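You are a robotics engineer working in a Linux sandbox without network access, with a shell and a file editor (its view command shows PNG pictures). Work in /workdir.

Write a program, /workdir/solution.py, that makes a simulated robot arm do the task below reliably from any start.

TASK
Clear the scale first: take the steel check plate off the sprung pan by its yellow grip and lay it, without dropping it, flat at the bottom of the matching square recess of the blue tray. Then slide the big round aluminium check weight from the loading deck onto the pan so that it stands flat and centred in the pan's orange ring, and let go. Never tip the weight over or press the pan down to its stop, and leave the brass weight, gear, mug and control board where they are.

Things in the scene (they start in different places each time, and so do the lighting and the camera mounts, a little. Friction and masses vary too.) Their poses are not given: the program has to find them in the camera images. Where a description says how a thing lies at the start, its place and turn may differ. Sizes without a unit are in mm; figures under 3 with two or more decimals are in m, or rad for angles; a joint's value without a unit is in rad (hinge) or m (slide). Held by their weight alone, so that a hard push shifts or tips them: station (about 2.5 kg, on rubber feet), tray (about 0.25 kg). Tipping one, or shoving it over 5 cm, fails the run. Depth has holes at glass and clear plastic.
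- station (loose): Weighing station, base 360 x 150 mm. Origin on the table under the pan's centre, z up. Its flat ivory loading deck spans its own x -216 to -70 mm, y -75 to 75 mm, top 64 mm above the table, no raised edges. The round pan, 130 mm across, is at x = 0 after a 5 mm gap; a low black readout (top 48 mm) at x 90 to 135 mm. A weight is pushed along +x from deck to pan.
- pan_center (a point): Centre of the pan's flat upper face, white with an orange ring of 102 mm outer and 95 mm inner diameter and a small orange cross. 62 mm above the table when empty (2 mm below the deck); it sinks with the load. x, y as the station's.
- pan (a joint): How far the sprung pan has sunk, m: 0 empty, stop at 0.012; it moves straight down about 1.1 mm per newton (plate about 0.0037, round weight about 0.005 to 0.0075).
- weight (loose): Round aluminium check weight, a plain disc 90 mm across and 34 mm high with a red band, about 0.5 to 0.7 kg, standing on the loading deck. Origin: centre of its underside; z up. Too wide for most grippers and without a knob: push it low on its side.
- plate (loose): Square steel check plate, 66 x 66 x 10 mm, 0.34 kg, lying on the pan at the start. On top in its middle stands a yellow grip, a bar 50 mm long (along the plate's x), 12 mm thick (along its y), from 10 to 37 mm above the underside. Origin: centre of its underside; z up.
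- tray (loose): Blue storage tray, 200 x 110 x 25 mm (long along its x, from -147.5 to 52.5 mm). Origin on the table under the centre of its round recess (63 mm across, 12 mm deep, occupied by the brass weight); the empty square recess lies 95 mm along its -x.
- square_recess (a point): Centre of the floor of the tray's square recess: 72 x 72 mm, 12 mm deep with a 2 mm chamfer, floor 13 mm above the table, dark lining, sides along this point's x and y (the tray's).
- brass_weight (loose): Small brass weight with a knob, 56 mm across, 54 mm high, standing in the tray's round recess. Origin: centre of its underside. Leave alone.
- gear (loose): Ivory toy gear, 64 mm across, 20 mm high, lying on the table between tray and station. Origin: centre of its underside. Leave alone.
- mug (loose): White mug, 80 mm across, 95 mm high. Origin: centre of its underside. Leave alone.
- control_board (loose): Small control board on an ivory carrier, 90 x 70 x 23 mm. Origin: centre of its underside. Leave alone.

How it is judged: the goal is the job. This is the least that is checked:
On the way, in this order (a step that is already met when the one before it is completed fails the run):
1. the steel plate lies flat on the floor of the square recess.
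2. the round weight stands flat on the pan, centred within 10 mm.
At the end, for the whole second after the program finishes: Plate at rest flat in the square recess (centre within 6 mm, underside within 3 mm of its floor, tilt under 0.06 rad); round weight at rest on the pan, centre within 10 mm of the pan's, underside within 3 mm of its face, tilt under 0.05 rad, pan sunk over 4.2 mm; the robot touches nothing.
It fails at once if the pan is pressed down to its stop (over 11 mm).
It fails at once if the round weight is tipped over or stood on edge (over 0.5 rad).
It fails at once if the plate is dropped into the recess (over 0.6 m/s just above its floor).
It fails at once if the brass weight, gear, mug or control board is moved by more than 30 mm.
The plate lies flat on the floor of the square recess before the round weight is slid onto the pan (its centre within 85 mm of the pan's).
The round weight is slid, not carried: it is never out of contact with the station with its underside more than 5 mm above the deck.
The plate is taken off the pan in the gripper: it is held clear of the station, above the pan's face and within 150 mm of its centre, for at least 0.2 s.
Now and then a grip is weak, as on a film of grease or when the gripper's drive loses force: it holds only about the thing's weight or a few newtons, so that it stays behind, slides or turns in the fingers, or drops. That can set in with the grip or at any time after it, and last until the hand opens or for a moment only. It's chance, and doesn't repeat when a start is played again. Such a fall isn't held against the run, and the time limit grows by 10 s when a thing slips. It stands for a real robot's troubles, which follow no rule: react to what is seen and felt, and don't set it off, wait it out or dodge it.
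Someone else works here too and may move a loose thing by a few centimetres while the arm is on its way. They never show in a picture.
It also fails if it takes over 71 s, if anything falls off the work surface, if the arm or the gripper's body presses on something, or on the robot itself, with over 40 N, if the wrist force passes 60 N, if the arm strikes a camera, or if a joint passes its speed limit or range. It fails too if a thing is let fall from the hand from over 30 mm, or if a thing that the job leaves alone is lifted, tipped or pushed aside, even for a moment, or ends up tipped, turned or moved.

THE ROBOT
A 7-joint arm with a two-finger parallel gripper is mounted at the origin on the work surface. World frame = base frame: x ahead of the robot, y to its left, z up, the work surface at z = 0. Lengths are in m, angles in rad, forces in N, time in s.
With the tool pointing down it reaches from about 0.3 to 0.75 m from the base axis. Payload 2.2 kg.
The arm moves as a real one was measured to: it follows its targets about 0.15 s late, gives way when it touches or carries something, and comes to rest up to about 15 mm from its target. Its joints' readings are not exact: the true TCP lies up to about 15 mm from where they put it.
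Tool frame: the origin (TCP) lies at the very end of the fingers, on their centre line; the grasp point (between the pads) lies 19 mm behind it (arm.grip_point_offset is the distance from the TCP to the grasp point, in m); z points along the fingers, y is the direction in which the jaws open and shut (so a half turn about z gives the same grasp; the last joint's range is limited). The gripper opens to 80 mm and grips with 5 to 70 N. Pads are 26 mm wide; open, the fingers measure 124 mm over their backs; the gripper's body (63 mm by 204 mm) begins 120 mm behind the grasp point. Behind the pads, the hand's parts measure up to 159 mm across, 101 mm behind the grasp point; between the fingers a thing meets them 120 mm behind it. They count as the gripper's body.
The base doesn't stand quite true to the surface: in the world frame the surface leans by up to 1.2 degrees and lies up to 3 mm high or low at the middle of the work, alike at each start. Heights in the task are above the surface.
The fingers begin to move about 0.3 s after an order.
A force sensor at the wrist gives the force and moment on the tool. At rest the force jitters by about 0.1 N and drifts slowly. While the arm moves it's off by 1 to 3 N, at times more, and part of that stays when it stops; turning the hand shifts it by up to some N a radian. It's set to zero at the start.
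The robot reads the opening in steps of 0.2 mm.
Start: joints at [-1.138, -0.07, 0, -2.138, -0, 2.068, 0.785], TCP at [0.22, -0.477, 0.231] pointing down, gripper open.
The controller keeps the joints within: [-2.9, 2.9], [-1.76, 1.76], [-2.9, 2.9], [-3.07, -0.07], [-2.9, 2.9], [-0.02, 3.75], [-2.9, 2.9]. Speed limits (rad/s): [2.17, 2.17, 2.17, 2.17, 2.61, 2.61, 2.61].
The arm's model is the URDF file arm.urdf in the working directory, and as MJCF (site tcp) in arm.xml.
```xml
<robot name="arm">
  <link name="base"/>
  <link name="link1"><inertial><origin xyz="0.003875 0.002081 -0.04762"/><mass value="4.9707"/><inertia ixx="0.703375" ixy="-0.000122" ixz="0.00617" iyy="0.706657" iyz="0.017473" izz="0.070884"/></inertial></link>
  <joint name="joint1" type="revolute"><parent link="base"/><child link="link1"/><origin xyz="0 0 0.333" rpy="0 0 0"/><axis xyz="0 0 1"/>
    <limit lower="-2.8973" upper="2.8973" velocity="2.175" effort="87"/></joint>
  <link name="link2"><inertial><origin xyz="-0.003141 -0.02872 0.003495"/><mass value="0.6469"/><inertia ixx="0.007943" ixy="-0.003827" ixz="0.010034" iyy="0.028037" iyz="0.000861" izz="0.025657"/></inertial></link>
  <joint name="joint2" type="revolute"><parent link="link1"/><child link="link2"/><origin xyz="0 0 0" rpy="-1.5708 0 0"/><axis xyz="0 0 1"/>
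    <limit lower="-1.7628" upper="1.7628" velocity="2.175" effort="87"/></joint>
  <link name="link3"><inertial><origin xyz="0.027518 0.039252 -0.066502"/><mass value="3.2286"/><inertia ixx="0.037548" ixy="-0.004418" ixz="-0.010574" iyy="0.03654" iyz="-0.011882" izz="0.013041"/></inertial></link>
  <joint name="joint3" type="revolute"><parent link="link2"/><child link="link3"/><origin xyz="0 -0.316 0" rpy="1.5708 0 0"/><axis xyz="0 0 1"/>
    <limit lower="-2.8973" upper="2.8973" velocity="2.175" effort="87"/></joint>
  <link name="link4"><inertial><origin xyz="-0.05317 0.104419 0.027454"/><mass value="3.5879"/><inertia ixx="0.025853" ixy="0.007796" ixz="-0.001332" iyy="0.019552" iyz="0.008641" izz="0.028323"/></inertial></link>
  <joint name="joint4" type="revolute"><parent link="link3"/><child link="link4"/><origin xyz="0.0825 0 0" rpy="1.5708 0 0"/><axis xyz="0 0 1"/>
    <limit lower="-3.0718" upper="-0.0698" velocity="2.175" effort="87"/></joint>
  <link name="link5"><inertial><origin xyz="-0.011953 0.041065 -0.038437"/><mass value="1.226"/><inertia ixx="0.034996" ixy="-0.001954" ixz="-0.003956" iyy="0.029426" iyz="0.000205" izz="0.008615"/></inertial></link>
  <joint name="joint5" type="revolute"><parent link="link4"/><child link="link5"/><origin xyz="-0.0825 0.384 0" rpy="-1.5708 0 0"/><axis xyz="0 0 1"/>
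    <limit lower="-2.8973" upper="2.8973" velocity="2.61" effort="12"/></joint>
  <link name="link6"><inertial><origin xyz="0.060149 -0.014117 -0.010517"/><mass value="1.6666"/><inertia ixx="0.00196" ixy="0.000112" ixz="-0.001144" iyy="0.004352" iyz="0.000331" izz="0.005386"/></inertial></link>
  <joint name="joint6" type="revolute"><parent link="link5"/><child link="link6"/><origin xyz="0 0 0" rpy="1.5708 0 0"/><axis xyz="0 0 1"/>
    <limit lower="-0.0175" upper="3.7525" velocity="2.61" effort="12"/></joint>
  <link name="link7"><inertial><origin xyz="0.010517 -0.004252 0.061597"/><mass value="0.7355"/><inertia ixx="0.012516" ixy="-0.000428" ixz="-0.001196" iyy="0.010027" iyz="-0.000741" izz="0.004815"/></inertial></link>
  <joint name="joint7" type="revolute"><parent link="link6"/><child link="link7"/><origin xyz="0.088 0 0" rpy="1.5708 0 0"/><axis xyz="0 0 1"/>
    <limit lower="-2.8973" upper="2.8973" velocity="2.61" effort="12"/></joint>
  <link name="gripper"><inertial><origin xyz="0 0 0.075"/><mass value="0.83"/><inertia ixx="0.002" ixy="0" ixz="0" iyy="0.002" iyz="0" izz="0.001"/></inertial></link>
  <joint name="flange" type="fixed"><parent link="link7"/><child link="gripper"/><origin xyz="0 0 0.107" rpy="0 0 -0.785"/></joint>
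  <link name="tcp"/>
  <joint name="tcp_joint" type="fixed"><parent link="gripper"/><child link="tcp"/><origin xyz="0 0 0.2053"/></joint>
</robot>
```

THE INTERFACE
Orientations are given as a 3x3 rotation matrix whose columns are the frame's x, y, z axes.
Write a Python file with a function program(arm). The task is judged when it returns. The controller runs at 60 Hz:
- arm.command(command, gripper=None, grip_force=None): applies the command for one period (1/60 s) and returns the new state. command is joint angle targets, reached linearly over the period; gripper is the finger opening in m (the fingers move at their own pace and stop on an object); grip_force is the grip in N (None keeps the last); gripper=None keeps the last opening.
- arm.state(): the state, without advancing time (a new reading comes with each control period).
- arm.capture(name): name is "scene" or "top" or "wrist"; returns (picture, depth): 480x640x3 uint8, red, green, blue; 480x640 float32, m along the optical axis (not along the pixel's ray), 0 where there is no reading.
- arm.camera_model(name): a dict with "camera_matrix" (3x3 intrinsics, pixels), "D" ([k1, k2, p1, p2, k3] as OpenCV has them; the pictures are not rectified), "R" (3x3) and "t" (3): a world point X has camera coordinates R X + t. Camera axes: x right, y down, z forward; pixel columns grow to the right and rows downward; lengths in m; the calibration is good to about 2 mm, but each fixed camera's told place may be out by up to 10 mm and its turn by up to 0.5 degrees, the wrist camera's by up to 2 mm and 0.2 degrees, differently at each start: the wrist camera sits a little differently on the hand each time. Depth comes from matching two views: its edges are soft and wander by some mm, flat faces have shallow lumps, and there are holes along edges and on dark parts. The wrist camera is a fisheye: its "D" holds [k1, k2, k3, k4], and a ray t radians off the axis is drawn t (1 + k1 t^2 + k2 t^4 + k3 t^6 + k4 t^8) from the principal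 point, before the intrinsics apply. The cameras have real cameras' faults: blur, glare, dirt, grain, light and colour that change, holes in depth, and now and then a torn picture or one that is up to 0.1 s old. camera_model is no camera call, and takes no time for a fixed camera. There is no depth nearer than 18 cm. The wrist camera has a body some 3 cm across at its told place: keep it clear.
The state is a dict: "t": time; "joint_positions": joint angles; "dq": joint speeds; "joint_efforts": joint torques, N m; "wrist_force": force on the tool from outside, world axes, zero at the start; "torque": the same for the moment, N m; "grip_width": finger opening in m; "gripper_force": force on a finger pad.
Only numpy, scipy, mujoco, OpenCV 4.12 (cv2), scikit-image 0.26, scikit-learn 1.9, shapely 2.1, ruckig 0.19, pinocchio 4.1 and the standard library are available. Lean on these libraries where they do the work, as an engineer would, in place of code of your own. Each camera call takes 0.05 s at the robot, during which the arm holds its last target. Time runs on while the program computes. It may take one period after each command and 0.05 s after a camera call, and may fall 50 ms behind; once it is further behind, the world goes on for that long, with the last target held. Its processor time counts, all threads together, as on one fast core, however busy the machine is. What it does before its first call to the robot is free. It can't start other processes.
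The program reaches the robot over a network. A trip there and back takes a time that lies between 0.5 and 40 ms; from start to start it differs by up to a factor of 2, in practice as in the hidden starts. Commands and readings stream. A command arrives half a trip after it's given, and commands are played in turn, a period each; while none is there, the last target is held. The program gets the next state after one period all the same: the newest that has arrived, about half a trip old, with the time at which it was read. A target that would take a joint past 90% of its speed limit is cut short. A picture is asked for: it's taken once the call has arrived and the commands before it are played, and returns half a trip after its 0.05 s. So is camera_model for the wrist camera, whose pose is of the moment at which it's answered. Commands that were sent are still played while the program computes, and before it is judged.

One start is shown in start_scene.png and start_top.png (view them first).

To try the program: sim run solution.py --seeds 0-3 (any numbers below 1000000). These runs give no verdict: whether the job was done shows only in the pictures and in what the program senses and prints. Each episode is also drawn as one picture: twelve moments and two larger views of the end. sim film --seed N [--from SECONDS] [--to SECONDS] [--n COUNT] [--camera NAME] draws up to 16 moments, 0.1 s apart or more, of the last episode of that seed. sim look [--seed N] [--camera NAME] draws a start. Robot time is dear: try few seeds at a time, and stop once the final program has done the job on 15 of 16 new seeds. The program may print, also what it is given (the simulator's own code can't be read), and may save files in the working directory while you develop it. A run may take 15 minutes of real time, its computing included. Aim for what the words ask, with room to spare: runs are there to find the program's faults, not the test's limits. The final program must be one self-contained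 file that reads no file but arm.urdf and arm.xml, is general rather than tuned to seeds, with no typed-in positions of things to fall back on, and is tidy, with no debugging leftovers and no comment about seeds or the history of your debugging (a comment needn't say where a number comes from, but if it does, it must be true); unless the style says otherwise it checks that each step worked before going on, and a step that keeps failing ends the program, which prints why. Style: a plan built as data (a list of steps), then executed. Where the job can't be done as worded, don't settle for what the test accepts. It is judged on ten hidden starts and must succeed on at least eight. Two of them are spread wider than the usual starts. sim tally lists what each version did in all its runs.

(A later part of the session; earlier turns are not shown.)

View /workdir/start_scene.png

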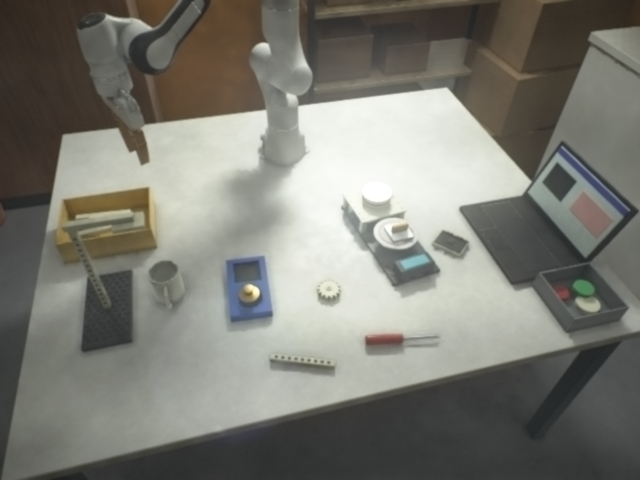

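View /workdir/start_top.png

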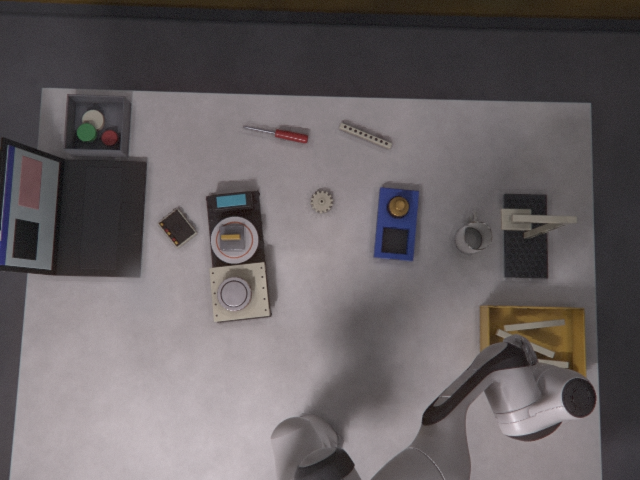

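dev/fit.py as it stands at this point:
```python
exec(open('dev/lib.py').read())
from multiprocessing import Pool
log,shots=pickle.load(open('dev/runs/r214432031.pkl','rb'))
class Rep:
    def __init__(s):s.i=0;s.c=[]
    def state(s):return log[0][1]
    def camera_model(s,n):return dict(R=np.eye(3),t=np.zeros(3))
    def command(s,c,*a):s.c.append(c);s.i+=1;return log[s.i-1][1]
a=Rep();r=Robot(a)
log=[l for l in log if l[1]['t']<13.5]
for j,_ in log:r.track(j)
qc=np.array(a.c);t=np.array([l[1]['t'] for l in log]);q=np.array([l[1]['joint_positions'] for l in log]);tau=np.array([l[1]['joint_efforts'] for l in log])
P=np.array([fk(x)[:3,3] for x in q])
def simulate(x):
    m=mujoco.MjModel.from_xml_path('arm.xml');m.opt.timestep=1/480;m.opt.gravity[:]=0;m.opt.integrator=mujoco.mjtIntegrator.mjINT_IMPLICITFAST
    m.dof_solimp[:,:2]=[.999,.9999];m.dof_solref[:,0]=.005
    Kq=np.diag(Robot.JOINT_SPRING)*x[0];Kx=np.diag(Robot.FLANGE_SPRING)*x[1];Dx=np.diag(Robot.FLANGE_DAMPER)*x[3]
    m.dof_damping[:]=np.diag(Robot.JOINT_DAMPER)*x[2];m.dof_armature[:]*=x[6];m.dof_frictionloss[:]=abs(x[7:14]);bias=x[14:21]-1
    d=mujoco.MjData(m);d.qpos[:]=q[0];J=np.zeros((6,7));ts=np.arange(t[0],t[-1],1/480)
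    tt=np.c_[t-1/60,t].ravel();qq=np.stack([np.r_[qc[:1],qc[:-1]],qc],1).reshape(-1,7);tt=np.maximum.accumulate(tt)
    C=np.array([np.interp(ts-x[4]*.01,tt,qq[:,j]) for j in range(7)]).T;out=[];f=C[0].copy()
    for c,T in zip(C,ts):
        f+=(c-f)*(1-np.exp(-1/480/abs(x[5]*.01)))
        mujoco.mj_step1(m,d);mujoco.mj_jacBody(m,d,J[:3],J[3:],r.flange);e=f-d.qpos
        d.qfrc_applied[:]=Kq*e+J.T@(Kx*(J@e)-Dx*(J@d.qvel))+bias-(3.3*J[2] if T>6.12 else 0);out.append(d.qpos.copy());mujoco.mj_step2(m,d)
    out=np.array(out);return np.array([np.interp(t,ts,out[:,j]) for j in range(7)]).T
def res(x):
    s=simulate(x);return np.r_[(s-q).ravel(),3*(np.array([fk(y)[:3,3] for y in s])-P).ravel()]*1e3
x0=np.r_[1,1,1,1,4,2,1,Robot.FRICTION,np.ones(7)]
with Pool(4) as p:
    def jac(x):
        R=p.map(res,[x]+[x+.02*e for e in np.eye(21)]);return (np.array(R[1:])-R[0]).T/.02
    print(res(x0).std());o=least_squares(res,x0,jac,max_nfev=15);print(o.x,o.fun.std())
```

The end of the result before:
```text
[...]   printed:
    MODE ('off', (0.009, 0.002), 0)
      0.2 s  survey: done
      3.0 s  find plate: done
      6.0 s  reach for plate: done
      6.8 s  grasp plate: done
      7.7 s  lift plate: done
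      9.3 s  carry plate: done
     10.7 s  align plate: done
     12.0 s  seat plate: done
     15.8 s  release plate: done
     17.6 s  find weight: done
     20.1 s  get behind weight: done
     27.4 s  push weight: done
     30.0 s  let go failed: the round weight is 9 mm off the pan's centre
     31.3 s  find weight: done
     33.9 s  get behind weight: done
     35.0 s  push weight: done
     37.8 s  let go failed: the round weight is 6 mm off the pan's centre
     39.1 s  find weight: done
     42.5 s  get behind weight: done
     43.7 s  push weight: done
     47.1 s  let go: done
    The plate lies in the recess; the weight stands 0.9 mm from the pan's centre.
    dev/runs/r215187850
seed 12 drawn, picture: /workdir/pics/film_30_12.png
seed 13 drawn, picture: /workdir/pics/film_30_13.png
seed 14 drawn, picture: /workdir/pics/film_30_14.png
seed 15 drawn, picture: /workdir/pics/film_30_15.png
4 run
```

```bash
cd /workdir; sed -n '/get behind weight: done/,$p' dev/runs/r215187850.txt;  sed -n '/lift plate: done/,/find weight/p' dev/runs/r215173362.txt; sed -n '/lift plate: done/,/carry plate: done/p' dev/runs/r215181014.txt; python3 - <<'E'
exec(open('dev/lib.py').read())
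S=[]
for n,i in (('1014',5),('9857',5),('3362',6)):
    S.append(load(n)[1][i])
sheet(S,range(3),crop=False)
E
```

View /workdir/dev/b.png

```text
 20.1 s  get behind weight: done
 22.1 move [473. 121.  77.] err [-0.5  0.2 -0.3] dF 5.0 lim 14.0 
 22.3  look#12 x1 w/hand [ 49.1   3.  -17. ] y0.094 t0.003 w/st [-68.7  12.9  58.4] hand/st z 75.6 gw 46.0 gf 1.6
 25.0 move [524. 102.  77.] err [ 0.1 -0.5  0. ] dF 3.7 lim 14.0 
 25.2  look#13 x1 w/hand [ 50.8   3.7 -16.6] y0.186 t0.004 w/st [-12.5   5.8  58.5] hand/st z 75.1 gw 46.0 gf 0.6
 26.0 move [535.  94.  76.] err [ 0.1 -0.6 -0.2] dF 1.4 lim 14.0 
 26.2  look#14 x1 w/hand [ 51.2   3.8 -16. ] y0.188 t0.002 w/st [ 0.6  1.1 58.4] hand/st z 74.5 gw 46.0 gf 0.6
 26.9 move [542.  89.  77.] err [0.3 0.1 0.1] dF 0.8 lim None 
 27.4 move [543.  89.  76.] err [ 0. -0. -0.] dF 0.3 lim None 
 27.4 s  push weight: done
 28.0 move [532.  94.  78.] err [-0.5  0.  -0.3] dF 1.3 lim None 
 28.9 move [531.  95. 119.] err [ 0.4  0.4 -0.2] dF 1.6 lim None 
 29.8 move [522.  71. 172.] err [ 0.2  0.9 -0.3] dF 3.0 lim 15.0 
 30.0  look#15 x1 w/hand [  65.    -7.3 -113.5] y-0.379 t0.003 w/st [ 8.5 -2.3 56.4] hand/st z 169.7 gw 46.0 gf 0.0
 30.0 s  let go failed: the round weight is 9 mm off the pan's centre
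 31.1 move [434.  87. 171.] err [-0.7 -0.6 -0.2] dF 2.1 lim 15.0 
 31.3  look#16 x1 w/hand [ 149.2  -40.3 -111.3] y-0.431 t0.001 w/st [ 8.  -2.3 56.5] hand/st z 167.8 gw 46.0 gf 0.0
 31.3 s  find weight: done
 32.8 move [644.  41. 124.] err [0.6 0.  0.4] dF 2.9 lim 15.0 
 33.9 move [644.  40.  80.] err [-0.2 -0.2  0.2] dF 1.5 lim 5.0 
 33.9 s  get behind weight: done
 35.0 move [625.  51.  80.] err [ 0.4  0.  -0. ] dF 1.8 lim 14.0 
 35.0 s  push weight: done
 35.6 move [636.  45.  82.] err [ 0.5  0.2 -0.1] dF 2.0 lim None 
 36.4 move [635.  46. 123.] err [0.2 0.5 0.2] dF 1.8 lim None 
 37.6 move [521.  72. 174.] err [-0.4  0.4 -0.2] dF 2.5 lim 15.0 
 37.8  look#17 x1 w/hand [  57.9    1.8 -115.2] y-0.379 t0.002 w/st [-3.7  4.  56.5] hand/st z 171.5 gw 46.0 gf 0.0
 37.8 s  let go failed: the round weight is 6 mm off the pan's centre
 38.9 move [434.  87. 171.] err [-0.6 -0.3 -0.3] dF 2.3 lim 15.0 
 39.1  look#18 x1 w/hand [ 140.6  -29.  -111.5] y-0.433 t0.001 w/st [-4.2  4.  56.5] hand/st z 167.9 gw 46.0 gf 0.0
 39.1 s  find weight: done
 40.8 move [539. 136. 120.] err [-0.1 -0.   0.3] dF 2.8 lim 15.0 
 41.0  look#19 x1 w/hand [ 70.2   7.5 -62.1] y0.764 t0.006 w/st [-4.2  4.4 56.5] hand/st z 118.5 gw 46.0 gf 0.0
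 42.2 move [548. 134.  75.] err [-0.1 -0.   0.1] dF 1.5 lim 5.0 
 42.5  look#20 x1 w/hand [ 65.3   3.6 -15.7] y0.810 t0.001 w/st [-3.4  3.7 58.5] hand/st z 74.1 gw 46.0 gf 0.0
 42.5 s  get behind weight: done
 43.5 move [558. 118.  76.] err [-0.1  0.1  0. ] dF 1.5 lim 14.0 
 43.7  look#21 x1 w/hand [ 51.2   3.8 -15.8] y0.832 t0.000 w/st [ 0.1  0.6 58.5] hand/st z 74.3 gw 46.0 gf 0.4
 43.7 s  push weight: done
 44.3 move [552. 128.  77.] err [-0.3  0.1 -0.1] dF 2.3 lim None 
 45.2 move [552. 129. 119.] err [ 0.6  0.1 -0.2] dF 1.4 lim None 
 46.9 move [524.  69. 172.] err [ 0.1  0.3 -0.2] dF 2.1 lim 15.0 
 47.1  look#22 x1 w/hand [  55.8    0.5 -113.1] y-0.373 t0.007 w/st [ 0.   0.9 56.5] hand/st z 169.4 gw 46.0 gf 0.0
 47.1 s  let go: done
The plate lies in the recess; the weight stands 0.9 mm from the pan's centre.
  7.0 s  lift plate: done
  9.2 move [595. 108. 100.] err [0.2 0.2 0.1] dF 3.2 lim None 
  9.2 s  carry plate: done
  9.4  look#5 x1 p/hand [ -0.4   1.7 -15.3] y0.010 t0.000 p/tray [-8.2 11.6 70. ] y0.017 t0.026 gw 9.7 gf 40.0
 10.3 move [605.  96.  49.] err [-0.3 -0.9  0.3] dF 2.1 lim 7.0 
 10.5  look#6 x1 p/hand [ -0.6   1.5 -29.7] y0.004 t0.000 p/tray [1.8 0.3 5.1] y-0.020 t0.005 gw 15.4 gf 0.0
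 11.2 move [603.  97.  63.] err [ 0.3 -1.2 -1.7] dF 1.3 lim 7.0 
 11.9  look#9 x3 p/hand [  0.5   1.4 -35.4] y-0.004 t0.001 p/tray [ 1.5  1.3 15.1] y-0.009 t0.005 gw 0.5 gf 0.0
 11.9 s  align plate failed: the plate isn't between the fingers
 13.9 move [602.  99. 119.] err [ 0.4  0.8 -0.1] dF 2.1 lim None 
 14.9 move [543.  93. 171.] err [-0.6  0.2 -0.2] dF 2.2 lim 15.0 
 15.1  look#10 x1 p/hand [  62.7    1.1 -156. ] y-0.005 t0.001 p/tray [ 0.4  2.  -0.4] y0.012 t0.000 gw 36.1 gf 0.0
 15.1 s  find plate: done
 16.7 move [ 418. -220.  180.] err [0.3 1.2 0.3] dF 3.6 lim 15.0 
 16.9  look#11 x1 w/hand [  43.2  -37.4 -106.4] y0.737 t0.015 w/st [-132.8    5.1   64.4] hand/st z 170.9 gw 46.0 gf 0.0
 16.9 s  find weight: done
  7.0 s  lift plate: done
  9.0 move [485. 140. 103.] err [ 0.4  0.6 -0.6] dF 4.4 lim None 
  9.0 s  carry plate failed: the plate isn't between the fingers
 10.5 move [485. 140. 113.] err [ 0.2  0.4 -0.6] dF 1.5 lim None 
 11.5 move [425. 113. 166.] err [-0.4 -2.1 -0.2] dF 3.0 lim 15.0 
 11.7  look#5 x1 p/hand [  32.2  -77.6 -162.3] y-0.465 t0.009 p/tray [ 14.2 -98.2   1.6] y0.021 t0.025 gw 36.1 gf 0.0
 11.7 s  find plate: done
 12.8 move [473.  46. 124.] err [-0.1 -0.6  0.1] dF 1.9 lim None 
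 13.8 move [474.  44.  63.] err [-0.2 -0.5 -0. ] dF 1.9 lim 8.0 
 14.0  look#6 x1 p/hand [ -2.5  -2.3 -59.5] y0.004 t0.003 p/tray [ 11.6 -99.9  -0.9] y0.024 t0.023 gw 36.1 gf 0.0
 14.6 move [471.  43.  61.] err [-0.2 -0.2  0.2] dF 0.7 lim 8.0 
 14.8  look#7 x1 p/hand [ -0.2  -0.2 -56.8] y0.002 t0.001 p/tray [ 11.1 -99.8  -0.8] y0.025 t0.023 gw 36.1 gf 0.0
 16.2 move [471.  42.  19.] err [ 0.1 -0.2 -0.1] dF 1.2 lim 3.5 
 16.4  look#8 x1 p/hand [ -0.   -0.2 -15.1] y-0.000 t0.000 p/tray [ 11.1 -99.8  -0.8] y0.025 t0.023 gw 36.1 gf 0.0
 16.4 s  reach for plate: done
 17.2 s  grasp plate: done
 18.4 move [470.  44. 104.] err [-0.4  1.6  1.4] dF 5.4 lim None 
 18.6  look#9 x1 p/hand [ -0.1   2.  -15.4] y0.014 t0.000 p/tray [  9.  -98.9  82.5] y0.042 t0.025 gw 9.7 gf 40.0
 18.6 s  lift plate: done
 19.7 move [484. 140. 101.] err [0.4 0.7 0.9] dF 2.4 lim None 
 19.7 s  carry plate: done
```

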